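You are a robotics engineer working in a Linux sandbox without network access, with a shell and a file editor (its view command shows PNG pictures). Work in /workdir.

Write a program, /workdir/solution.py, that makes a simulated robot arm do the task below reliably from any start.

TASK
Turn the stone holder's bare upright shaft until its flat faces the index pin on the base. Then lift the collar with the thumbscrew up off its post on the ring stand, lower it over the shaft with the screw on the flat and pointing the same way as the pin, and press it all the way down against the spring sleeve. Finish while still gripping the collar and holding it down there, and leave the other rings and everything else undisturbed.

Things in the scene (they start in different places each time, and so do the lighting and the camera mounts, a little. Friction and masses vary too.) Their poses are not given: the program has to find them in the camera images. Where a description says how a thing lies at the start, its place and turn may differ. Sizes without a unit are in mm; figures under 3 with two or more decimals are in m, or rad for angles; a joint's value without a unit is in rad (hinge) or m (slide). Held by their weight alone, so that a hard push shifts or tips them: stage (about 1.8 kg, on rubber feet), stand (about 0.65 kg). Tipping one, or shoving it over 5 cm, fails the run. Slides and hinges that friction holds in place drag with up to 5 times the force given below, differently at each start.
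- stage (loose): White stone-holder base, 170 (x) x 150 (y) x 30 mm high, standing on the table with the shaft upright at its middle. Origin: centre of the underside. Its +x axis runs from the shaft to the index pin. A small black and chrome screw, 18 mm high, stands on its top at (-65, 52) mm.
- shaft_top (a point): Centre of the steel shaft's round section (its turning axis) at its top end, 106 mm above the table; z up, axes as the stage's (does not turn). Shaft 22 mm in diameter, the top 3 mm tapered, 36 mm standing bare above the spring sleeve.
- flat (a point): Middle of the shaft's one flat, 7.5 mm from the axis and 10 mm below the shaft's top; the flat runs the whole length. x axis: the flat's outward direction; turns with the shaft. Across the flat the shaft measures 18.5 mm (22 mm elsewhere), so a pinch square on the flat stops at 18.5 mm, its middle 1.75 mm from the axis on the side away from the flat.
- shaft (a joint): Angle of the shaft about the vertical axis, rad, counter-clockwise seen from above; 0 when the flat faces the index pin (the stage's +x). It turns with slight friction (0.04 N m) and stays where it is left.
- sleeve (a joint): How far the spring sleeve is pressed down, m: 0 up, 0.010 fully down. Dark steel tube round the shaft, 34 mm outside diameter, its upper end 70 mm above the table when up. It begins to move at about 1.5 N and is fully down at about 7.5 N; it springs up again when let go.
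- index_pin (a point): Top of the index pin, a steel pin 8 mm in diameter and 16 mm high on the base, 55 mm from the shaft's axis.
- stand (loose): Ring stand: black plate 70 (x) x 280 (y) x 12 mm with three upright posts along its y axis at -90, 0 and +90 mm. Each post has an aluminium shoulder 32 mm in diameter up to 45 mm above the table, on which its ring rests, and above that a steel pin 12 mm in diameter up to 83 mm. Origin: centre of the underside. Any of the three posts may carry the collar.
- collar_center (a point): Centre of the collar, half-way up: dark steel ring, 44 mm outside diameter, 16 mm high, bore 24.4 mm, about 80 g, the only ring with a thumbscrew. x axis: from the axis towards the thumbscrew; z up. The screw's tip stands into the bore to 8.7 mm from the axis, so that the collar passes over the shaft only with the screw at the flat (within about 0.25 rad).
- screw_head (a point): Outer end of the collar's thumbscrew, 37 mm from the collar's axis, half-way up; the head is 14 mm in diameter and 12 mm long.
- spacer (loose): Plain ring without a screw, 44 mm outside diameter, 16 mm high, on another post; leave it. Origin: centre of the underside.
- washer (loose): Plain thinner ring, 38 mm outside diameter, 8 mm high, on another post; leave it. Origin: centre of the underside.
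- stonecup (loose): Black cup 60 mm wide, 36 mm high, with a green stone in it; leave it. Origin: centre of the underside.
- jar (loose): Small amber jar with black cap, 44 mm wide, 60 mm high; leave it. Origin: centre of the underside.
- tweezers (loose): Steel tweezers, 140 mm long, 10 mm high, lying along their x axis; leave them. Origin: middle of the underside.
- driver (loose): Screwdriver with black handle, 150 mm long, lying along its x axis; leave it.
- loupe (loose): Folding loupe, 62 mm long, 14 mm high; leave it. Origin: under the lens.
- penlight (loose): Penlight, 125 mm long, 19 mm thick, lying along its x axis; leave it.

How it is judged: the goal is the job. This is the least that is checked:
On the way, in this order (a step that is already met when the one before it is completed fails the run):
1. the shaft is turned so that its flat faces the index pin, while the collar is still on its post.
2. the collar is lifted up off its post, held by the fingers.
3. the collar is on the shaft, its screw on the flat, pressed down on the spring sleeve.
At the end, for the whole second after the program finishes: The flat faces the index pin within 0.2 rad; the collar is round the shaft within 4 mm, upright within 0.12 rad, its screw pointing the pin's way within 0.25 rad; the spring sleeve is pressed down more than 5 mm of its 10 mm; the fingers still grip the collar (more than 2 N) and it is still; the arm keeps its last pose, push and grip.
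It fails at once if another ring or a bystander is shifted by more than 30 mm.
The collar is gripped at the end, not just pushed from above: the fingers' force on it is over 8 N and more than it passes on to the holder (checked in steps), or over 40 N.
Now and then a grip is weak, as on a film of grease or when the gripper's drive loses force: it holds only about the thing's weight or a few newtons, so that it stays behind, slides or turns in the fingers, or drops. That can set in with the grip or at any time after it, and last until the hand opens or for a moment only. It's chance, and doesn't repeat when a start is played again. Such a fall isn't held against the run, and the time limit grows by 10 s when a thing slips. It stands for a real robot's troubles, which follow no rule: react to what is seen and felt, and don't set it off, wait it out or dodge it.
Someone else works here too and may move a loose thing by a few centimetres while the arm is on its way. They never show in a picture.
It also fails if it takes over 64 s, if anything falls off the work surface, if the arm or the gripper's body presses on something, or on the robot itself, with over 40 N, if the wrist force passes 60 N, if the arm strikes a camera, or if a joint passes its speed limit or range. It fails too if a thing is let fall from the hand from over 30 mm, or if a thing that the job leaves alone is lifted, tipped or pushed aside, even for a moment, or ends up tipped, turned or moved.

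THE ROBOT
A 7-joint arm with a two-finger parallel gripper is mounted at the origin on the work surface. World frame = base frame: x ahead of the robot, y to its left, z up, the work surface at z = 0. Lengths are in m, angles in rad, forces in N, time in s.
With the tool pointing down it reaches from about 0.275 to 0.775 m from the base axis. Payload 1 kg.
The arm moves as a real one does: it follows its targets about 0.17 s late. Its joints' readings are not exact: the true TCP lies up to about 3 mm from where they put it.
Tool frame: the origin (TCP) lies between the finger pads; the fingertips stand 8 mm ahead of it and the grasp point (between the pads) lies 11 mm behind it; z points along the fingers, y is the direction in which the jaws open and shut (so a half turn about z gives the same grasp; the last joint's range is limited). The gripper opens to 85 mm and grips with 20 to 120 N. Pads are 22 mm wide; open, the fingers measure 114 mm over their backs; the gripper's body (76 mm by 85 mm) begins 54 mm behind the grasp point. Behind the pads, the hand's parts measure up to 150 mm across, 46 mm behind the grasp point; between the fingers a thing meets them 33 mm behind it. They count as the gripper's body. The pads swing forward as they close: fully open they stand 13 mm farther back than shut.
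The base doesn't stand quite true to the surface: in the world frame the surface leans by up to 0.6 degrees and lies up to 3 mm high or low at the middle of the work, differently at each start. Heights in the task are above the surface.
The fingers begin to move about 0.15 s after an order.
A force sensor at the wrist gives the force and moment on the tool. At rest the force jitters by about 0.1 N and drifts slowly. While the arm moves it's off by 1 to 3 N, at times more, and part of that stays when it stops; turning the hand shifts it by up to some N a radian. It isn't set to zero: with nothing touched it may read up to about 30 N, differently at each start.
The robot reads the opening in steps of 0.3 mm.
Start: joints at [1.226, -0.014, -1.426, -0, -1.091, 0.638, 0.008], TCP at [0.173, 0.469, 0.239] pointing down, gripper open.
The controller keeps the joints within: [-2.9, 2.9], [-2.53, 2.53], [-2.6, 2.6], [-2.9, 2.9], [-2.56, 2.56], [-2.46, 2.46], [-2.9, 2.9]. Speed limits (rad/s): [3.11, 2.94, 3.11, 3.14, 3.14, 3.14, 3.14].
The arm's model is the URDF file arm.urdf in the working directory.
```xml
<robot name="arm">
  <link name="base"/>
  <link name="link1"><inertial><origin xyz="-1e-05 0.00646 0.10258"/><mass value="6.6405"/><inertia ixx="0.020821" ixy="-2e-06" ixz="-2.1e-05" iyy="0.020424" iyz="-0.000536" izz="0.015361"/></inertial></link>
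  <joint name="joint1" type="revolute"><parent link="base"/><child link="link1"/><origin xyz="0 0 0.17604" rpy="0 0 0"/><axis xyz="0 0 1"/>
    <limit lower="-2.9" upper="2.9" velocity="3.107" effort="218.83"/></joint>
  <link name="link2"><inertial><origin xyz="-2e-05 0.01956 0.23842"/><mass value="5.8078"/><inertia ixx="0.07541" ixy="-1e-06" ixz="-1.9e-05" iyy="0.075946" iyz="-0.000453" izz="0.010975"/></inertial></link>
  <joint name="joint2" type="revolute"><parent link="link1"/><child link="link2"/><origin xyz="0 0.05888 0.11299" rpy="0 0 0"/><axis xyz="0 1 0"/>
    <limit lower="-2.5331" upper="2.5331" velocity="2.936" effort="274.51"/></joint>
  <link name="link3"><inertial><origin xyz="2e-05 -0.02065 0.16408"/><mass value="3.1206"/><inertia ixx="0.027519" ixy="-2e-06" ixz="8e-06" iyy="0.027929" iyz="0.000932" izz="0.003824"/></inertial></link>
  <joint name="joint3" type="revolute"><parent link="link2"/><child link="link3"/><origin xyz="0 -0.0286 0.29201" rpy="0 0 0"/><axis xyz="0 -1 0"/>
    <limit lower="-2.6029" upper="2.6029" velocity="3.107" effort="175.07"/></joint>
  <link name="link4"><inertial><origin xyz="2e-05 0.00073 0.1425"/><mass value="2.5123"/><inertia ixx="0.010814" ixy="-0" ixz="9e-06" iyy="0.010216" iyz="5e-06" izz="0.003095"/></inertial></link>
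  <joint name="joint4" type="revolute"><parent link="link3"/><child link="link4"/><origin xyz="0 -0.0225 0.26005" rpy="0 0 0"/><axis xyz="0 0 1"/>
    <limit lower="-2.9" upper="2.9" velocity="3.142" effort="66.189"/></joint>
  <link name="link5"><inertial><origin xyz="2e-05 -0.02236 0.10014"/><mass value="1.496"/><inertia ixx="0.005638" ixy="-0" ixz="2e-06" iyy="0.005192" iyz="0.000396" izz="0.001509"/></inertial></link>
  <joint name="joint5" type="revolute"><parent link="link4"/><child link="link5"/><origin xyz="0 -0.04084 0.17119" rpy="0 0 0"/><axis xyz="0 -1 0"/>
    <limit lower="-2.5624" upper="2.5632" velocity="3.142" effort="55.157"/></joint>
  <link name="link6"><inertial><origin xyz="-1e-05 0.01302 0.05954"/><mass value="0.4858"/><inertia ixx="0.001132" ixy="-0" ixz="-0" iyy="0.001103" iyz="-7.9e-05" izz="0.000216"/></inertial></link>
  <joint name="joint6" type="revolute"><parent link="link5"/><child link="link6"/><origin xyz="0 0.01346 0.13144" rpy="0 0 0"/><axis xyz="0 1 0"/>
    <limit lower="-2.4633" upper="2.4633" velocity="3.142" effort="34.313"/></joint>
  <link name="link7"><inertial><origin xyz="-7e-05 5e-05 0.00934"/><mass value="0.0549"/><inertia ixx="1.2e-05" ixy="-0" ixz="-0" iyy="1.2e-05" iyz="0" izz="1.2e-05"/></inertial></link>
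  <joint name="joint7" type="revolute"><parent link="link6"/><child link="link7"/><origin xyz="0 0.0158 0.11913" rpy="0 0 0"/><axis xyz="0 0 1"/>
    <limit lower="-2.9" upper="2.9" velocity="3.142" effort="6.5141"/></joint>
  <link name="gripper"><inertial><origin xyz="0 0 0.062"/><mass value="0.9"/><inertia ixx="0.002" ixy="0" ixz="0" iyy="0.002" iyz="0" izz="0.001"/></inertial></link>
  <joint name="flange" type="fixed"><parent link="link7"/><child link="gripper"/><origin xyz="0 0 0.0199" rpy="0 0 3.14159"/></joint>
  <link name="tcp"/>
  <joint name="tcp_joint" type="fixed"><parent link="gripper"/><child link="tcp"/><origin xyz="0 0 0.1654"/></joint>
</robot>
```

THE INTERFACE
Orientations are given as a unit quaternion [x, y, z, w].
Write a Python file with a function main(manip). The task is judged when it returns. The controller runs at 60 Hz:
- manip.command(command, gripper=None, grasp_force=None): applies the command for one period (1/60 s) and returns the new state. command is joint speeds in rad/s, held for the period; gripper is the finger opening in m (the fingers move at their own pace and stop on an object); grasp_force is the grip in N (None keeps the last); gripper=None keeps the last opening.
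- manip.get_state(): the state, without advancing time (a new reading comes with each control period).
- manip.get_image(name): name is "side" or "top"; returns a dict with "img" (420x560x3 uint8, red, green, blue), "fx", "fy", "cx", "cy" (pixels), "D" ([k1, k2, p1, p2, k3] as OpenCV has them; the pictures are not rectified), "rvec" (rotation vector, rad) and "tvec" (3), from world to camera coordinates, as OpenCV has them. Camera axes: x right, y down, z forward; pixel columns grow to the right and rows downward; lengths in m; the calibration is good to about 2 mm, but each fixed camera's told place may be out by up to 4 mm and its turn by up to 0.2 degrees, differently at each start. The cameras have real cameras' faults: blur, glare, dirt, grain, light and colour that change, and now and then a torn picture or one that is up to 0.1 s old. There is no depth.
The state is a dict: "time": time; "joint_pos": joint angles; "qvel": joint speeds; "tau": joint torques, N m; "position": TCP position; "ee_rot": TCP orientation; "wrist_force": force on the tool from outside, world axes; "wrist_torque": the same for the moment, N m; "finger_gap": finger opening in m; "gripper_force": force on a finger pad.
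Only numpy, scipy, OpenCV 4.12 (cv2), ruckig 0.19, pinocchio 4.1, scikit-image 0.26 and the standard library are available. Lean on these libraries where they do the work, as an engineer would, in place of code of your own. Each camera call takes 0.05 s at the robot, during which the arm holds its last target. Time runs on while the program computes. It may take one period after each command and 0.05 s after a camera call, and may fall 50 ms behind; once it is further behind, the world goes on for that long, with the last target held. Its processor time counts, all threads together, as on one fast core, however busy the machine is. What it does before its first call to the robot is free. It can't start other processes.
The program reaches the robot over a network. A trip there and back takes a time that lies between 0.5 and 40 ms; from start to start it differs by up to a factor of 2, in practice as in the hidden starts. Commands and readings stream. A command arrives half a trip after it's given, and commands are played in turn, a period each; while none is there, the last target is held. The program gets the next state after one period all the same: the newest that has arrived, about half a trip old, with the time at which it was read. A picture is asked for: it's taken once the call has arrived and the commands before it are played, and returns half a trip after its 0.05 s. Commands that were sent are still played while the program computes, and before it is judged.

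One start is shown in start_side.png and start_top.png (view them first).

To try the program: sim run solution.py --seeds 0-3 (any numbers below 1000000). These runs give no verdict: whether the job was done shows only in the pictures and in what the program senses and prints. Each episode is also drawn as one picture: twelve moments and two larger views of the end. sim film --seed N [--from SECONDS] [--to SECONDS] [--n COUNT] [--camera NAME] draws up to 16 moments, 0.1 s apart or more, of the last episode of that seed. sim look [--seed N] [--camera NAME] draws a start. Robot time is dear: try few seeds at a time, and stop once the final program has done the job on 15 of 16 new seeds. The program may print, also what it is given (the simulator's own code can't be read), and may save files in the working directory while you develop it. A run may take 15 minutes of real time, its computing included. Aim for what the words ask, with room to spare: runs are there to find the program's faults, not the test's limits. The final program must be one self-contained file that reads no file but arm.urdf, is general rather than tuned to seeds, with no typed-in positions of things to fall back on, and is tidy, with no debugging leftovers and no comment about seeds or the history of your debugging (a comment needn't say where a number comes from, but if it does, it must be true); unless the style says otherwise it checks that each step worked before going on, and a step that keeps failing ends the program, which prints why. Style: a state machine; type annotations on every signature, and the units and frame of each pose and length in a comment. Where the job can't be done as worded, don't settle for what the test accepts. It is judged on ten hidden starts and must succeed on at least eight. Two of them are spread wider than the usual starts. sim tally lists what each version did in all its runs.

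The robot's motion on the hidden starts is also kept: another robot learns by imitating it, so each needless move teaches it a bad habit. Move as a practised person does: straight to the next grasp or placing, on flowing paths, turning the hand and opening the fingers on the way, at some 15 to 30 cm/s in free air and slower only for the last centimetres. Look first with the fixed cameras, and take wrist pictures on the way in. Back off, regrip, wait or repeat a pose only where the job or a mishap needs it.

View /workdir/start_side.png

View /workdir/start_top.png

```bash
cd /workdir; ls -la; sim --help; sim run --help; sim look --help; sim film --help; nproc; python -V; cat arm.urdf | head -50
```

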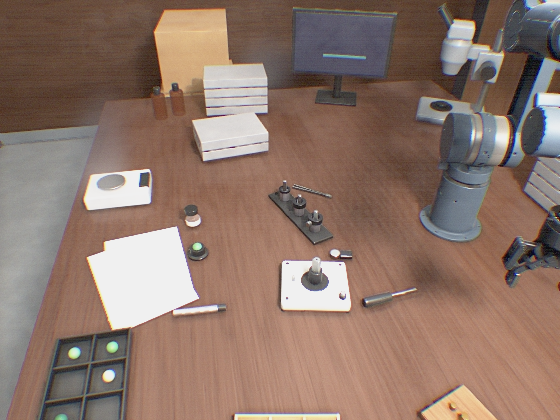

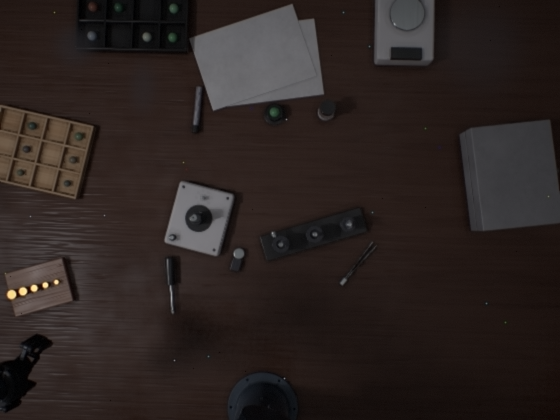

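```text
total 608
drwxr-xr-x  3 agent agent   4096 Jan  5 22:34 .
drwxr-xr-x 23 root  root    4096 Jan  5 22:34 ..
-rw-r--r--  1 agent agent   3490 Jan  1  1970 arm.urdf
drwxr-xr-x  2 agent agent   4096 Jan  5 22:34 pics
-rw-r--r--  1 agent agent 376017 Jan  1  1970 start_side.png
-rw-r--r--  1 agent agent 228684 Jan  1  1970 start_top.png
usage: sim [-h] {run,look,film,tally} ...

positional arguments:
  {run,look,film,tally}

options:
  -h, --help            show this help message and exit
usage: sim run [-h] [--seeds SEEDS] [--film] program

positional arguments:
  program

options:
  -h, --help     show this help message and exit
  --seeds SEEDS
  --film
usage: sim look [-h] [--seed SEED] [--camera CAMERA]

options:
  -h, --help       show this help message and exit
  --seed SEED
  --camera CAMERA
usage: sim film [-h] [--seed SEED] [--from START] [--to STOP] [--n N]
                [--camera CAMERA]

options:
  -h, --help       show this help message and exit
  --seed SEED
  --from START
  --to STOP
  --n N
  --camera CAMERA
4
Python 3.13.15
<robot name="arm">
  <link name="base"/>
  <link name="link1"><inertial><origin xyz="-1e-05 0.00646 0.10258"/><mass value="6.6405"/><inertia ixx="0.020821" ixy="-2e-06" ixz="-2.1e-05" iyy="0.020424" iyz="-0.000536" izz="0.015361"/></inertial></link>
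  <joint name="joint1" type="revolute"><parent link="base"/><child link="link1"/><origin xyz="0 0 0.17604" rpy="0 0 0"/><axis xyz="0 0 1"/>
    <limit lower="-2.9" upper="2.9" velocity="3.107" effort="218.83"/></joint>
  <link name="link2"><inertial><origin xyz="-2e-05 0.01956 0.23842"/><mass value="5.8078"/><inertia ixx="0.07541" ixy="-1e-06" ixz="-1.9e-05" iyy="0.075946" iyz="-0.000453" izz="0.010975"/></inertial></link>
  <joint name="joint2" type="revolute"><parent link="link1"/><child link="link2"/><origin xyz="0 0.05888 0.11299" rpy="0 0 0"/><axis xyz="0 1 0"/>
    <limit lower="-2.5331" upper="2.5331" velocity="2.936" effort="274.51"/></joint>
  <link name="link3"><inertial><origin xyz="2e-05 -0.02065 0.16408"/><mass value="3.1206"/><inertia ixx="0.027519" ixy="-2e-06" ixz="8e-06" iyy="0.027929" iyz="0.000932" izz="0.003824"/></inertial></link>
  <joint name="joint3" type="revolute"><parent link="link2"/><child link="link3"/><origin xyz="0 -0.0286 0.29201" rpy="0 0 0"/><axis xyz="0 -1 0"/>
    <limit lower="-2.6029" upper="2.6029" velocity="3.107" effort="175.07"/></joint>
  <link name="link4"><inertial><origin xyz="2e-05 0.00073 0.1425"/><mass value="2.5123"/><inertia ixx="0.010814" ixy="-0" ixz="9e-06" iyy="0.010216" iyz="5e-06" izz="0.003095"/></inertial></link>
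  <joint name="joint4" type="revolute"><parent link="link3"/><child link="link4"/><origin xyz="0 -0.0225 0.26005" rpy="0 0 0"/><axis xyz="0 0 1"/>
    <limit lower="-2.9" upper="2.9" velocity="3.142" effort="66.189"/></joint>
  <link name="link5"><inertial><origin xyz="2e-05 -0.02236 0.10014"/><mass value="1.496"/><inertia ixx="0.005638" ixy="-0" ixz="2e-06" iyy="0.005192" iyz="0.000396" izz="0.001509"/></inertial></link>
  <joint name="joint5" type="revolute"><parent link="link4"/><child link="link5"/><origin xyz="0 -0.04084 0.17119" rpy="0 0 0"/><axis xyz="0 -1 0"/>
    <limit lower="-2.5624" upper="2.5632" velocity="3.142" effort="55.157"/></joint>
  <link name="link6"><inertial><origin xyz="-1e-05 0.01302 0.05954"/><mass value="0.4858"/><inertia ixx="0.001132" ixy="-0" ixz="-0" iyy="0.001103" iyz="-7.9e-05" izz="0.000216"/></inertial></link>
  <joint name="joint6" type="revolute"><parent link="link5"/><child link="link6"/><origin xyz="0 0.01346 0.13144" rpy="0 0 0"/><axis xyz="0 1 0"/>
    <limit lower="-2.4633" upper="2.4633" velocity="3.142" effort="34.313"/></joint>
  <link name="link7"><inertial><origin xyz="-7e-05 5e-05 0.00934"/><mass value="0.0549"/><inertia ixx="1.2e-05" ixy="-0" ixz="-0" iyy="1.2e-05" iyz="0" izz="1.2e-05"/></inertial></link>
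  <joint name="joint7" type="revolute"><parent link="link6"/><child link="link7"/><origin xyz="0 0.0158 0.11913" rpy="0 0 0"/><axis xyz="0 0 1"/>
    <limit lower="-2.9" upper="2.9" velocity="3.142" effort="6.5141"/></joint>
  <link name="gripper"><inertial><origin xyz="0 0 0.062"/><mass value="0.9"/><inertia ixx="0.002" ixy="0" ixz="0" iyy="0.002" iyz="0" izz="0.001"/></inertial></link>
  <joint name="flange" type="fixed"><parent link="link7"/><child link="gripper"/><origin xyz="0 0 0.0199" rpy="0 0 3.14159"/></joint>
  <link name="tcp"/>
  <joint name="tcp_joint" type="fixed"><parent link="gripper"/><child link="tcp"/><origin xyz="0 0 0.1654"/></joint>
</robot>
```

```bash
cd /workdir; ls pics; sim look --seed 1; sim look --seed 1 --camera top; sim look --seed 1 --camera wrist; ls -la pics; sim tally; python -c "import matplotlib; print('mpl')"; pip list 2>/dev/null
```

```text
picture: /workdir/pics/look_1.png
picture: /workdir/pics/look_2.png
total 552
drwxr-xr-x 2 agent agent   4096 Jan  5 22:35 .
drwxr-xr-x 3 agent agent   4096 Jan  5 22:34 ..
-rw-r--r-- 1 agent agent 324699 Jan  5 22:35 look_1.png
-rw-r--r-- 1 agent agent 225887 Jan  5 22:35 look_2.png
no runs yet
refused: cameras: side, top
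Traceback (most recent call last):
  File "<string>", line 1, in <module>
    import matplotlib; print('mpl')
    ^^^^^^^^^^^^^^^^^
ModuleNotFoundError: No module named 'matplotlib'
```

```bash
cd /workdir; for s in 2 3 4; do sim look --seed $s; sim look --seed $s --camera top; done; python -c "
import cv2,numpy as np
r=[np.hstack([cv2.imread(f'pics/look_{2*i+1}.png'),cv2.imread(f'pics/look_{2*i+2}.png')]) for i in range(4)]
print(r[0].shape)
cv2.imwrite('m.png',np.vstack(r))
a=cv2.imread('start_side.png')[170:320,250:370];b=cv2.imread('start_top.png')[150:300,150:390]
cv2.imwrite('z.png',cv2.resize(np.hstack([a,b]),None,fx=5,fy=5,interpolation=cv2.INTER_CUBIC))
"
```

View /workdir/m.png

View /workdir/z.png

```text
picture: /workdir/pics/look_4.png
picture: /workdir/pics/look_5.png
picture: /workdir/pics/look_6.png
picture: /workdir/pics/look_7.png
picture: /workdir/pics/look_8.png
picture: /workdir/pics/look_9.png
[ WARN:0@0.022] global loadsave.cpp:275 findDecoder imread_('pics/look_3.png'): can't open/read file: check file path/integrity
Traceback (most recent call last):
  File "<string>", line 3, in <module>
    r=[np.hstack([cv2.imread(f'pics/look_{2*i+1}.png'),cv2.imread(f'pics/look_{2*i+2}.png')]) for i in range(4)]
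       ~~~~~~~~~^^^^^^^^^^^^^^^^^^^^^^^^^^^^^^^^^^^^^^^^^^^^^^^^^^^^^^^^^^^^^^^^^^^^^^^^^^^^^
ValueError: all the input arrays must have same number of dimensions, but the array at index 0 has 1 dimension(s) and the array at index 1 has 3 dimension(s)
```

```text
The path /workdir/m.png does not exist. Please provide a valid path.
```

```text
The path /workdir/z.png does not exist. Please provide a valid path.
```

```bash
cd /workdir; python -c "
import cv2,numpy as np
r=[np.hstack([cv2.imread(f'pics/look_{i}.png'),cv2.imread(f'pics/look_{i+1}.png')]) for i in (1,4,6,8)]
print(r[0].shape)
cv2.imwrite('m.png',np.vstack(r))
a=cv2.imread('start_side.png')[170:320,250:370];b=cv2.imread('start_top.png')[150:300,150:390]
cv2.imwrite('z.png',cv2.resize(np.hstack([a,b]),None,fx=5,fy=5,interpolation=cv2.INTER_CUBIC))
"
```

View /workdir/m.png

View /workdir/z.png

```text
(420, 1120, 3)
```

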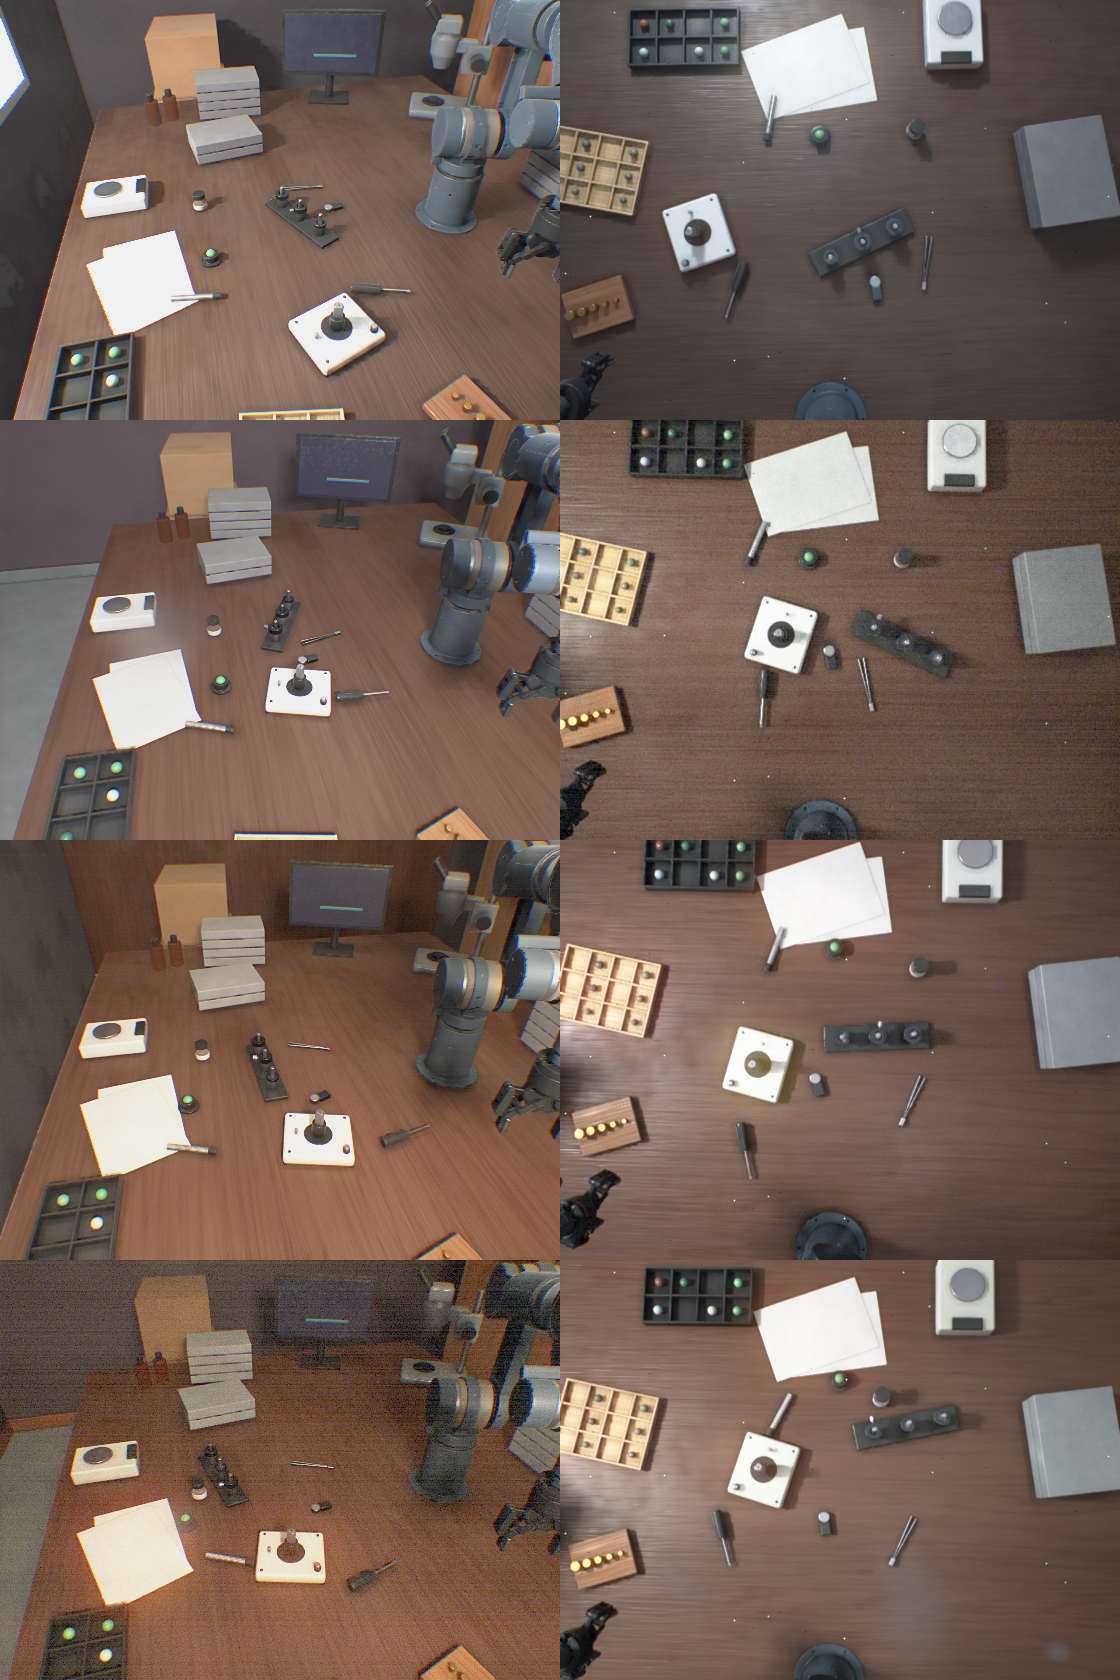

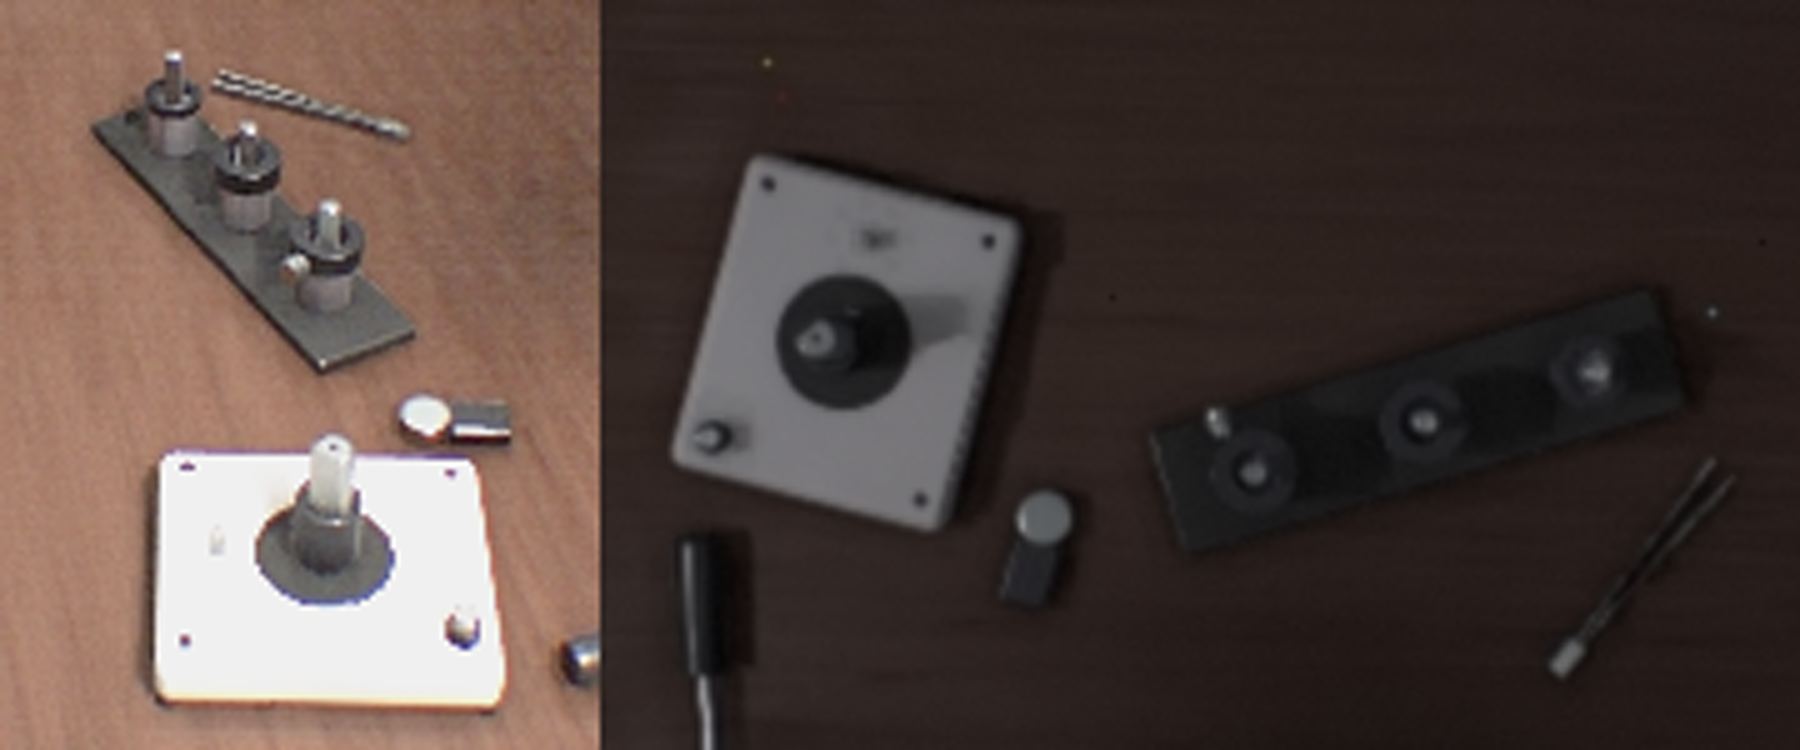

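```bash
cd /workdir; mkdir -p data dev; cat > dev/cap.py <<'E'
import numpy as np, pickle, time
def main(manip):
    out={'side':[],'top':[]}
    for i in range(8):
        for c in out:
            out[c].append(manip.get_image(c))
    s=manip.command(np.zeros(7))
    key='%06d'%(abs(out['top'][0]['tvec'][0])*1e8%1e6)
    pickle.dump(out,open(f'data/cap_{key}.pkl','wb'))
    print('KEY',key,s['time'])
    for c in out: print(c,{k:np.round(v,3).tolist() for k,v in out[c][0].items() if k!='img'})
    print(s)
E
time sim run dev/cap.py --seeds 0-5; ls data
```

```text
seed 0: ran (2.39 s)
  peaks (forces smoothed over 0.04 s; joint_speed as a share of its limit): {'wrist_N': 0.07, 'joint_speed': 0.0}
  printed:
    KEY 674689 1.075
    side {'fx': 405.224, 'fy': 405.049, 'cx': 279.681, 'cy': 214.365, 'D': [-0.007, -0.053, -0.001, 0.0, 0.036], 'rvec': [0.268, 2.714, -1.334], 'tvec': [0.53, 0.037, 1.259]}
    top {'fx': 468.37, 'fy': 468.37, 'cx': 279.5, 'cy': 209.5, 'D': [0.0, 0.0, 0.0, 0.0, 0.0], 'rvec': [2.176, -2.189, 0.077], 'tvec': [-0.037, 0.538, 1.192]}
    {'time': 1.075, 'joint_pos': array([ 1.22562244e+00, -1.37818191e-02, -1.42603652e+00,  4.57650012e-05,
           -1.09147117e+00,  6.38390275e-01,  7.63471727e-03]), 'qvel': array([ 1.02784776e-03,  1.98357473e-03, -3.59954300e-04,  6.52852945e-05,
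            3.87929323e-04,  1.37433129e-03,  1.31807939e-03]), 'tau': array([-3.88486971e-02, -3.92801757e+01,  3.85028197e+01, -1.06097996e+00,
            1.90990356e+00,  1.02655789e-02, -3.18915987e-03]), 'position': array([0.17271042, 0.46915217, 0.23907055]), 'ee_rot': array([ 8.20221887e-01,  5.72045441e-01, -2.26604426e-04,  1.32929246e-04]), 'wrist_force': array([  4.45363137,   8.56495629, -14.45302918]), 'wrist_torque': array([ 0.20402959, -0.26555827, -0.10067958]), 'gripper_force': 0.0, 'finger_gap': 0.08533}
seed 1: ran (2.46 s)
  peaks (forces smoothed over 0.04 s; joint_speed as a share of its limit): {'wrist_N': 0.02, 'joint_speed': 0.0}
  printed:
    KEY 666667 1.1417
    side {'fx': 405.224, 'fy': 405.049, 'cx': 279.681, 'cy': 214.365, 'D': [-0.007, -0.053, -0.001, 0.0, 0.036], 'rvec': [0.328, 2.717, -1.339], 'tvec': [0.524, 0.006, 1.282]}
    top {'fx': 468.37, 'fy': 468.37, 'cx': 279.5, 'cy': 209.5, 'D': [0.0, 0.0, 0.0, 0.0, 0.0], 'rvec': [2.161, -2.205, 0.082], 'tvec': [-0.017, 0.537, 1.212]}
    {'time': 1.1417, 'joint_pos': array([ 1.22560812e+00, -1.37795451e-02, -1.42677510e+00,  1.04503360e-04,
           -1.09150695e+00,  6.38428616e-01,  7.58816444e-03]), 'qvel': array([ 1.86277467e-03, -7.06233237e-05,  1.40300172e-03, -1.47365616e-03,
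           -8.85756483e-05,  1.14234590e-03, -2.08317760e-03]), 'tau': array([-2.44991343e-01, -3.88859516e+01,  2.89407839e+01, -1.46974138e+00,
            1.94843379e+00,  5.66401416e-03, -1.64246613e-03]), 'position': array([0.17259966, 0.4688954 , 0.23869386]), 'ee_rot': array([ 8.20209867e-01,  5.72062343e-01, -5.75833755e-04,  3.44899597e-04]), 'wrist_force': array([ 1.1839004 , -8.25671   , -3.81474672]), 'wrist_torque': array([-0.08948269,  0.04065317, -0.10302509]), 'gripper_force': 0.0, 'finger_gap': 0.08533}
seed 2: ran (2.54 s)
  peaks (forces smoothed over 0.04 s; joint_speed as a share of its limit): {'wrist_N': 0.04, 'joint_speed': 0.0}
  printed:
    KEY 839621 1.2167
    side {'fx': 405.224, 'fy': 405.049, 'cx': 279.681, 'cy': 214.365, 'D': [-0.007, -0.053, -0.001, 0.0, 0.036], 'rvec': [0.26, 2.743, -1.32], 'tvec': [0.546, 0.031, 1.282]}
    top {'fx': 468.37, 'fy': 468.37, 'cx': 279.5, 'cy': 209.5, 'D': [0.0, 0.0, 0.0, 0.0, 0.0], 'rvec': [2.207, -2.172, 0.108], 'tvec': [-0.048, 0.538, 1.211]}
    {'time': 1.2167, 'joint_pos': array([ 1.22561380e+00, -1.37620999e-02, -1.42677305e+00,  6.00450533e-05,
           -1.09150991e+00,  6.38426890e-01,  7.65090799e-03]), 'qvel': array([-0.00136157,  0.0008197 , -0.00109892, -0.0004775 ,  0.00122477,
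            0.0022273 , -0.00047521]), 'tau': array([ 3.85580492e-02, -3.94044159e+01,  2.89465901e+01, -1.42017726e+00,
            1.91584815e+00,  2.67977758e-03,  4.48756637e-03]), 'position': array([0.17261413, 0.46888922, 0.23868646]), 'ee_rot': array([ 8.20228190e-01,  5.72036062e-01, -5.69908350e-04,  3.67633330e-04]), 'wrist_force': array([ -0.36579024,  -3.1088709 , -12.42888816]), 'wrist_torque': array([ 0.11449027,  0.17053673, -0.03958666]), 'gripper_force': 0.0, 'finger_gap': 0.08533}
seed 3: ran (2.53 s)
  peaks (forces smoothed over 0.04 s; joint_speed as a share of its limit): {'wrist_N': 0.03, 'joint_speed': 0.0}
  printed:
    KEY 388236 1.2083
    side {'fx': 405.224, 'fy': 405.049, 'cx': 279.681, 'cy': 214.365, 'D': [-0.007, -0.053, -0.001, 0.0, 0.036], 'rvec': [0.276, 2.709, -1.378], 'tvec': [0.516, 0.046, 1.262]}
    top {'fx': 468.37, 'fy': 468.37, 'cx': 279.5, 'cy': 209.5, 'D': [0.0, 0.0, 0.0, 0.0, 0.0], 'rvec': [2.21, -2.16, 0.049], 'tvec': [-0.024, 0.516, 1.222]}
    {'time': 1.2083, 'joint_pos': array([ 1.22553025e+00, -1.37628319e-02, -1.42676677e+00,  2.81169452e-05,
           -1.09150264e+00,  6.38354818e-01,  7.62325348e-03]), 'qvel': array([ 9.08801103e-04,  8.92817325e-05, -6.54041346e-05,  1.23484294e-03,
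            4.83947901e-04,  2.12554520e-03, -5.30810221e-04]), 'tau': array([ 2.52748588e-01, -3.93572387e+01,  2.89680300e+01, -1.04948863e+00,
            1.95373182e+00,  3.18942173e-02,  1.71911370e-03]), 'position': array([0.17267499, 0.46889574, 0.23869088]), 'ee_rot': array([ 8.20245641e-01,  5.72011089e-01, -5.25589754e-04,  3.55498019e-04]), 'wrist_force': array([ 3.97527423, -0.03029195,  0.49546534]), 'wrist_torque': array([-0.00186949, -0.04690574, -0.0327466 ]), 'gripper_force': 0.0, 'finger_gap': 0.08533}
seed 4: ran (2.4 s)
  peaks (forces smoothed over 0.04 s; joint_speed as a share of its limit): {'wrist_N': 0.03, 'joint_speed': 0.0}
  printed:
    KEY 691055 1.0833
    side {'fx': 405.224, 'fy': 405.049, 'cx': 279.681, 'cy': 214.365, 'D': [-0.007, -0.053, -0.001, 0.0, 0.036], 'rvec': [0.34, 2.694, -1.32], 'tvec': [0.505, 0.031, 1.29]}
    top {'fx': 468.37, 'fy': 468.37, 'cx': 279.5, 'cy': 209.5, 'D': [0.0, 0.0, 0.0, 0.0, 0.0], 'rvec': [2.187, -2.16, 0.074], 'tvec': [-0.027, 0.541, 1.217]}
    {'time': 1.0833, 'joint_pos': array([ 1.22558597e+00, -1.37709744e-02, -1.42675827e+00,  7.80112632e-05,
           -1.09147767e+00,  6.38391205e-01,  7.59720434e-03]), 'qvel': array([ 0.00094247, -0.00038505,  0.00022033,  0.00237753,  0.00130881,
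            0.00042103,  0.00042678]), 'tau': array([-1.54621324e-01, -3.88353016e+01,  2.89524404e+01, -1.43268908e+00,
            1.96098468e+00, -1.35562048e-02, -3.16573186e-02]), 'position': array([0.17263015, 0.46891483, 0.23870063]), 'ee_rot': array([ 8.20220004e-01,  5.72047851e-01, -5.37693370e-04,  3.33893382e-04]), 'wrist_force': array([-10.23767728,  -0.78691771,  -3.03091432]), 'wrist_torque': array([ 0.00921172,  0.31320025, -0.1214007 ]), 'gripper_force': 0.0, 'finger_gap': 0.08533}
seed 5: ran (2.41 s)
  peaks (forces smoothed over 0.04 s; joint_speed as a share of its limit): {'wrist_N': 0.03, 'joint_speed': 0.0}
  printed:
    KEY 948432 1.0917
    side {'fx': 405.224, 'fy': 405.049, 'cx': 279.681, 'cy': 214.365, 'D': [-0.007, -0.053, -0.001, 0.0, 0.036], 'rvec': [0.32, 2.726, -1.351], 'tvec': [0.522, 0.03, 1.271]}
    top {'fx': 468.37, 'fy': 468.37, 'cx': 279.5, 'cy': 209.5, 'D': [0.0, 0.0, 0.0, 0.0, 0.0], 'rvec': [2.175, -2.207, 0.085], 'tvec': [-0.029, 0.526, 1.206]}
    {'time': 1.0917, 'joint_pos': array([ 1.22561220e+00, -1.37246867e-02, -1.42677670e+00,  4.85091744e-05,
           -1.09148838e+00,  6.38426837e-01,  7.58688730e-03]), 'qvel': array([ 0.00012931,  0.0019081 ,  0.00035458,  0.00013682, -0.00208871,
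           -0.00014187, -0.00233985]), 'tau': array([-6.96604652e-02, -3.94428506e+01,  2.89349482e+01, -1.42561518e+00,
            1.92970880e+00, -2.08366935e-02, -2.88004744e-02]), 'position': array([0.17262134, 0.46889267, 0.23866773]), 'ee_rot': array([ 8.20210852e-01,  5.72060910e-01, -5.74571776e-04,  3.77892593e-04]), 'wrist_force': array([  1.91122969, -10.10667182,  -1.91438481]), 'wrist_torque': array([-0.59094997, -0.20046088,  0.41204679]), 'gripper_force': 0.0, 'finger_gap': 0.08533}
seed 0 drawn, picture: /workdir/pics/film_6_0.png
seed 1 drawn, picture: /workdir/pics/film_6_1.png
seed 2 drawn, picture: /workdir/pics/film_6_2.png
seed 3 drawn, picture: /workdir/pics/film_6_3.png
seed 4 drawn, picture: /workdir/pics/film_6_4.png
seed 5 drawn, picture: /workdir/pics/film_6_5.png
6 run
cap_388236.pkl
cap_666667.pkl
cap_674689.pkl
cap_691055.pkl
cap_839621.pkl
cap_948432.pkl

real	0m21.002s
user	0m0.033s
sys	0m0.000s
```

```bash
cd /workdir; i=0; for k in 674689 666667 839621 388236 691055 948432; do mv data/cap_$k.pkl data/s$i.pkl; i=$((i+1)); done
cat > dev/v1.py <<'E'
import cv2,numpy as np,pickle
pos={0:((316,272),(198,218)),1:((338,318),(137,231)),2:((300,258),(218,214)),3:((319,286),(197,224)),4:((291,283),(203,208))}
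rows=[]
for s,(a,b) in pos.items():
    d=pickle.load(open(f'data/s{s}.pkl','rb'));r=[]
    for c,(u,v) in (('side',a),('top',b)):
        st=np.array([f['img'] for f in d[c]]).astype(np.float32)[:,v-22:v+22,u-22:u+22,::-1]
        print(s,c,st.mean((1,2,3)).round(1),st.std(0).mean())
        for im in (st[0],st.mean(0)):
            r.append(cv2.resize(im*255/im.max(),None,fx=9,fy=9,interpolation=cv2.INTER_CUBIC))
    rows.append(np.hstack(r))
cv2.imwrite('z.png',np.clip(np.vstack(rows),0,255).astype(np.uint8))
E
python dev/v1.py
```

View /workdir/z.png

View /workdir/pics/film_6_1.png

```text
0 side [182.8 182.9 182.6 181.3 180.4 184.  182.5 181.9] 1.1790907
0 top [188.7 188.7 188.7 188.7 188.5 188.7 188.7 188.9] 0.2630632
1 side [165.9 164.6 163.  167.3 168.  167.3 166.7 166.1] 1.8713043
1 top [171.1 171.1 171.1 171.  171.  171.  171.1 171.9] 0.47944382
2 side [160.8 160.7 160.6 160.7 158.4 160.8 160.7 159.3] 1.0855994
2 top [192.3 195.3 194.8 190.5 190.6 195.3 193.4 191.4] 2.9698167
3 side [157.8 157.8 157.8 157.9 157.3 156.7 159.1 158.7] 1.3801408
3 top [209.9 209.9 209.7 209.9 210.  209.6 209.2 209.8] 0.51307184
4 side [150.9 147.3 148.1 147.2 146.3 146.  145.7 146.8] 5.825872
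4 top [190.8 191.8 194.3 196.8 199.5 200.1 199.9 197.5] 3.5538716
```

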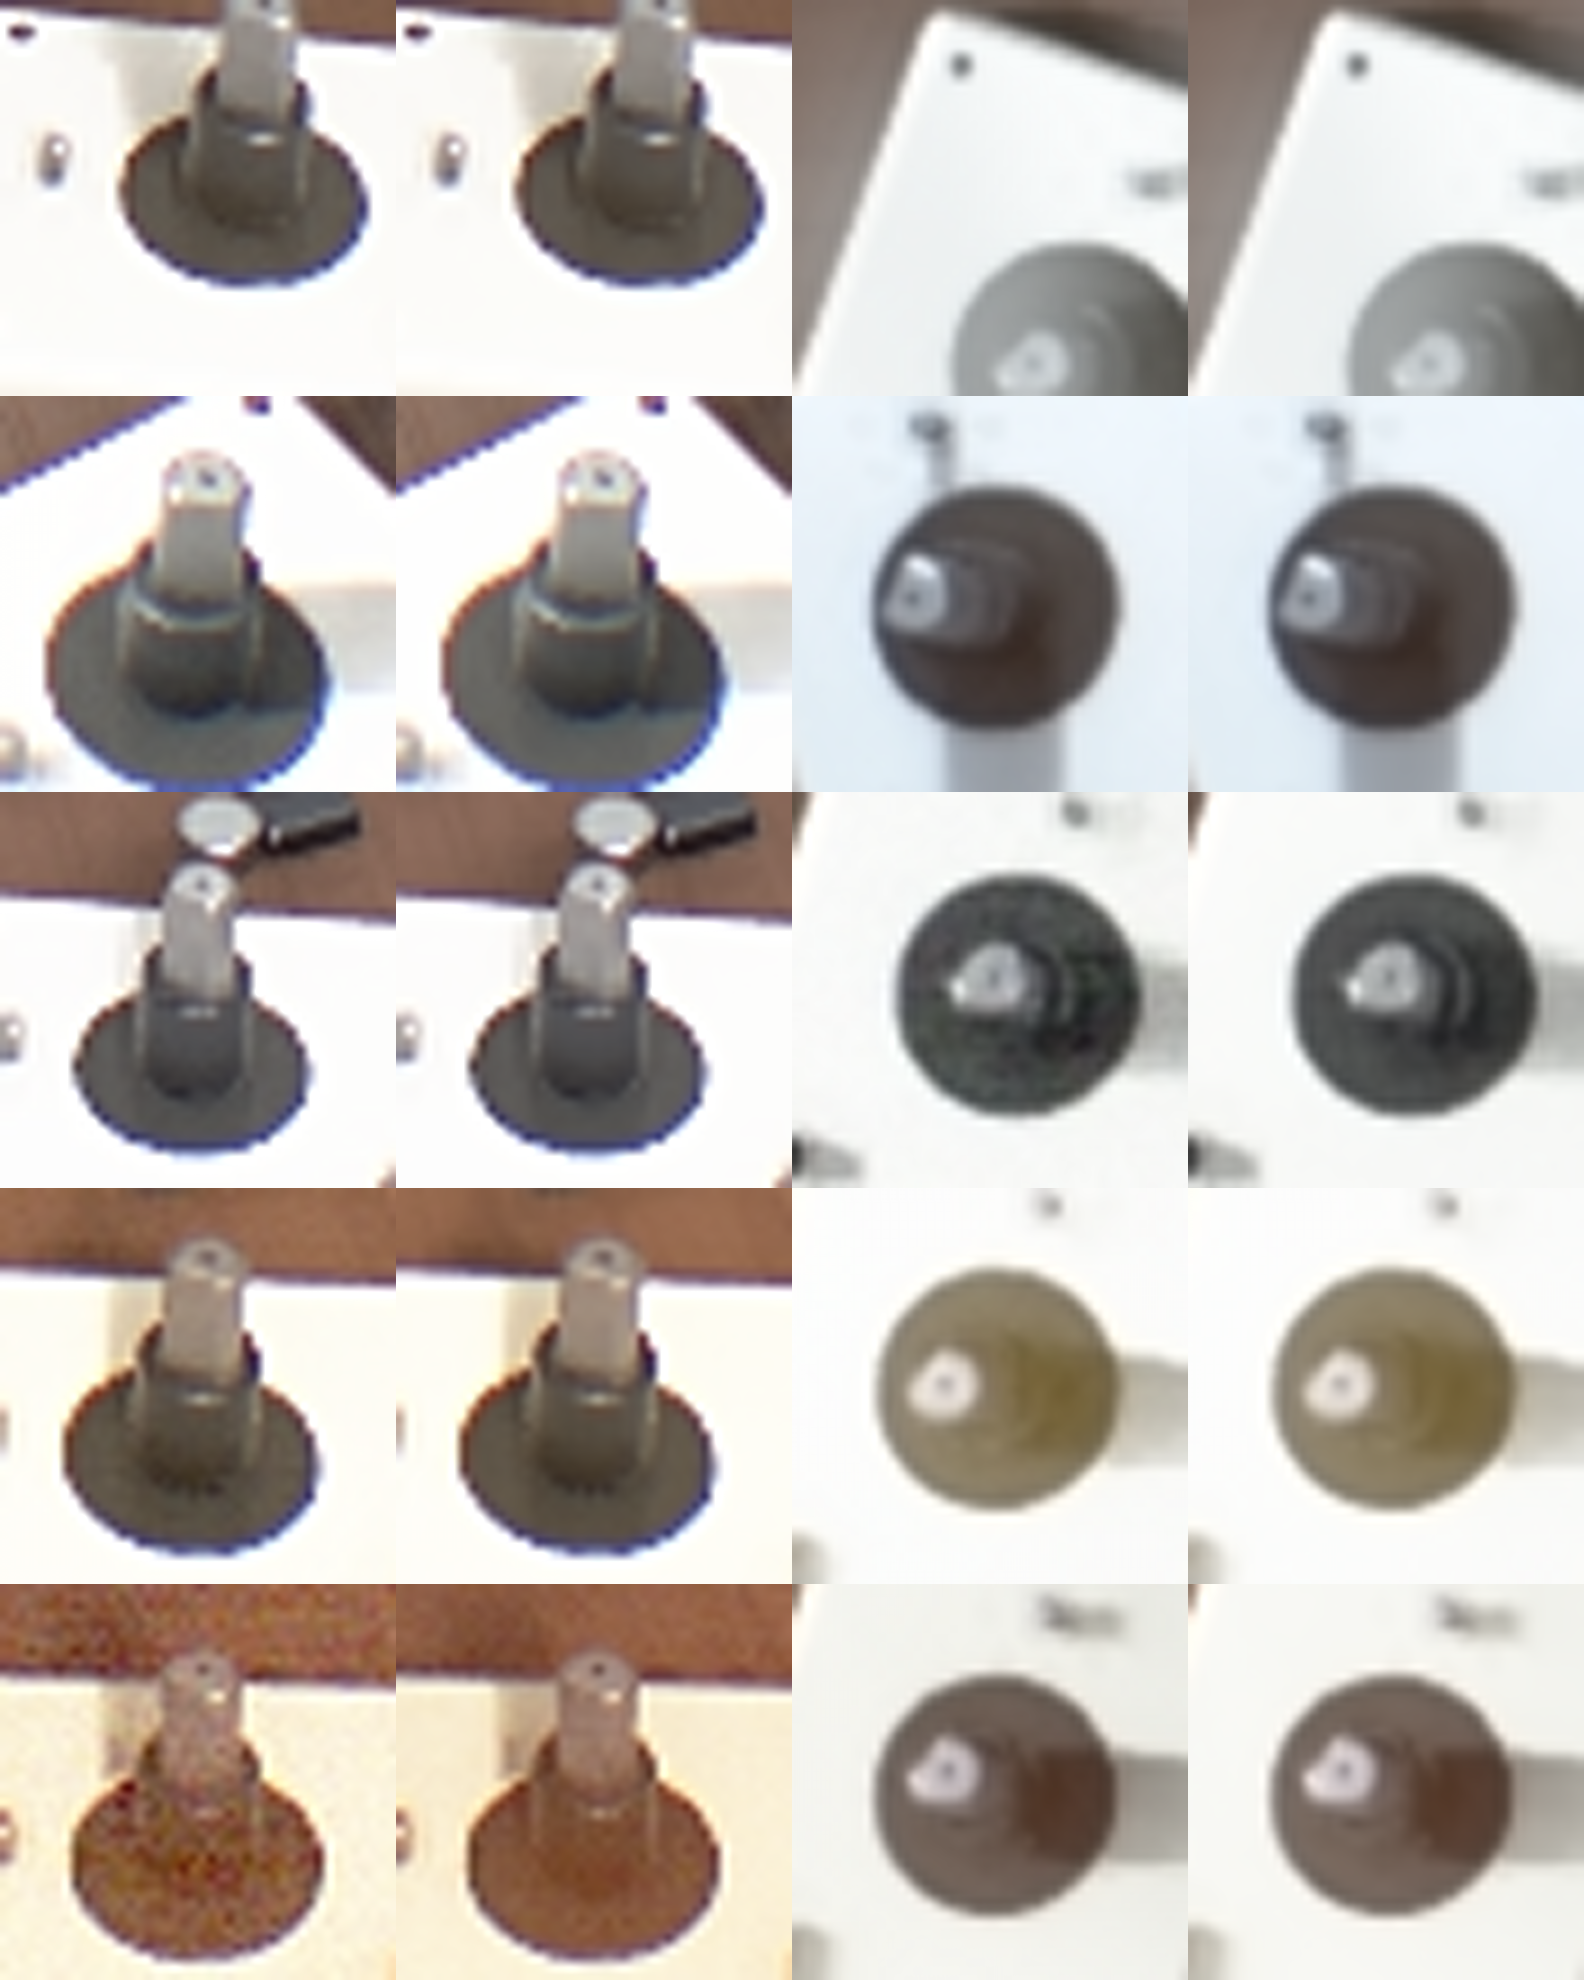

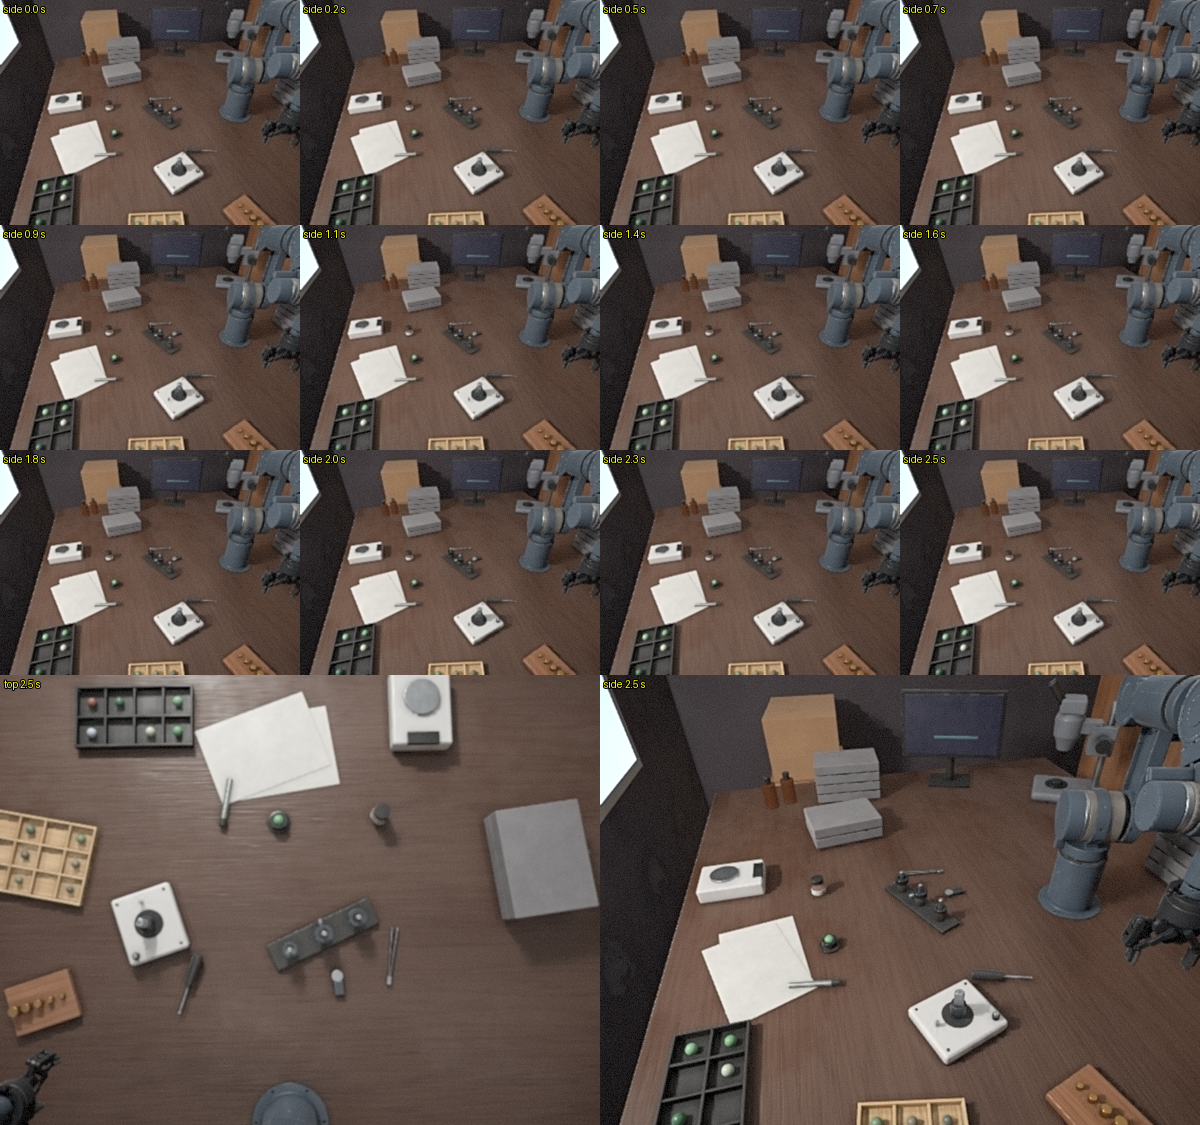

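```bash
cd /workdir; mkdir -p looks; for s in $(seq 10 57); do for c in top side; do f=$(sim look --seed $s --camera $c | awk '{print $2}'); mv $f looks/${c}_$s.png; done; done; python -c "
import cv2,numpy as np
im=[cv2.imread(f'looks/top_{s}.png')[90:330,80:420] for s in range(10,46)]
cv2.imwrite('m.png',np.vstack([np.hstack(im[i*6:i*6+6]) for i in range(6)]))
"
```

View /workdir/m.png

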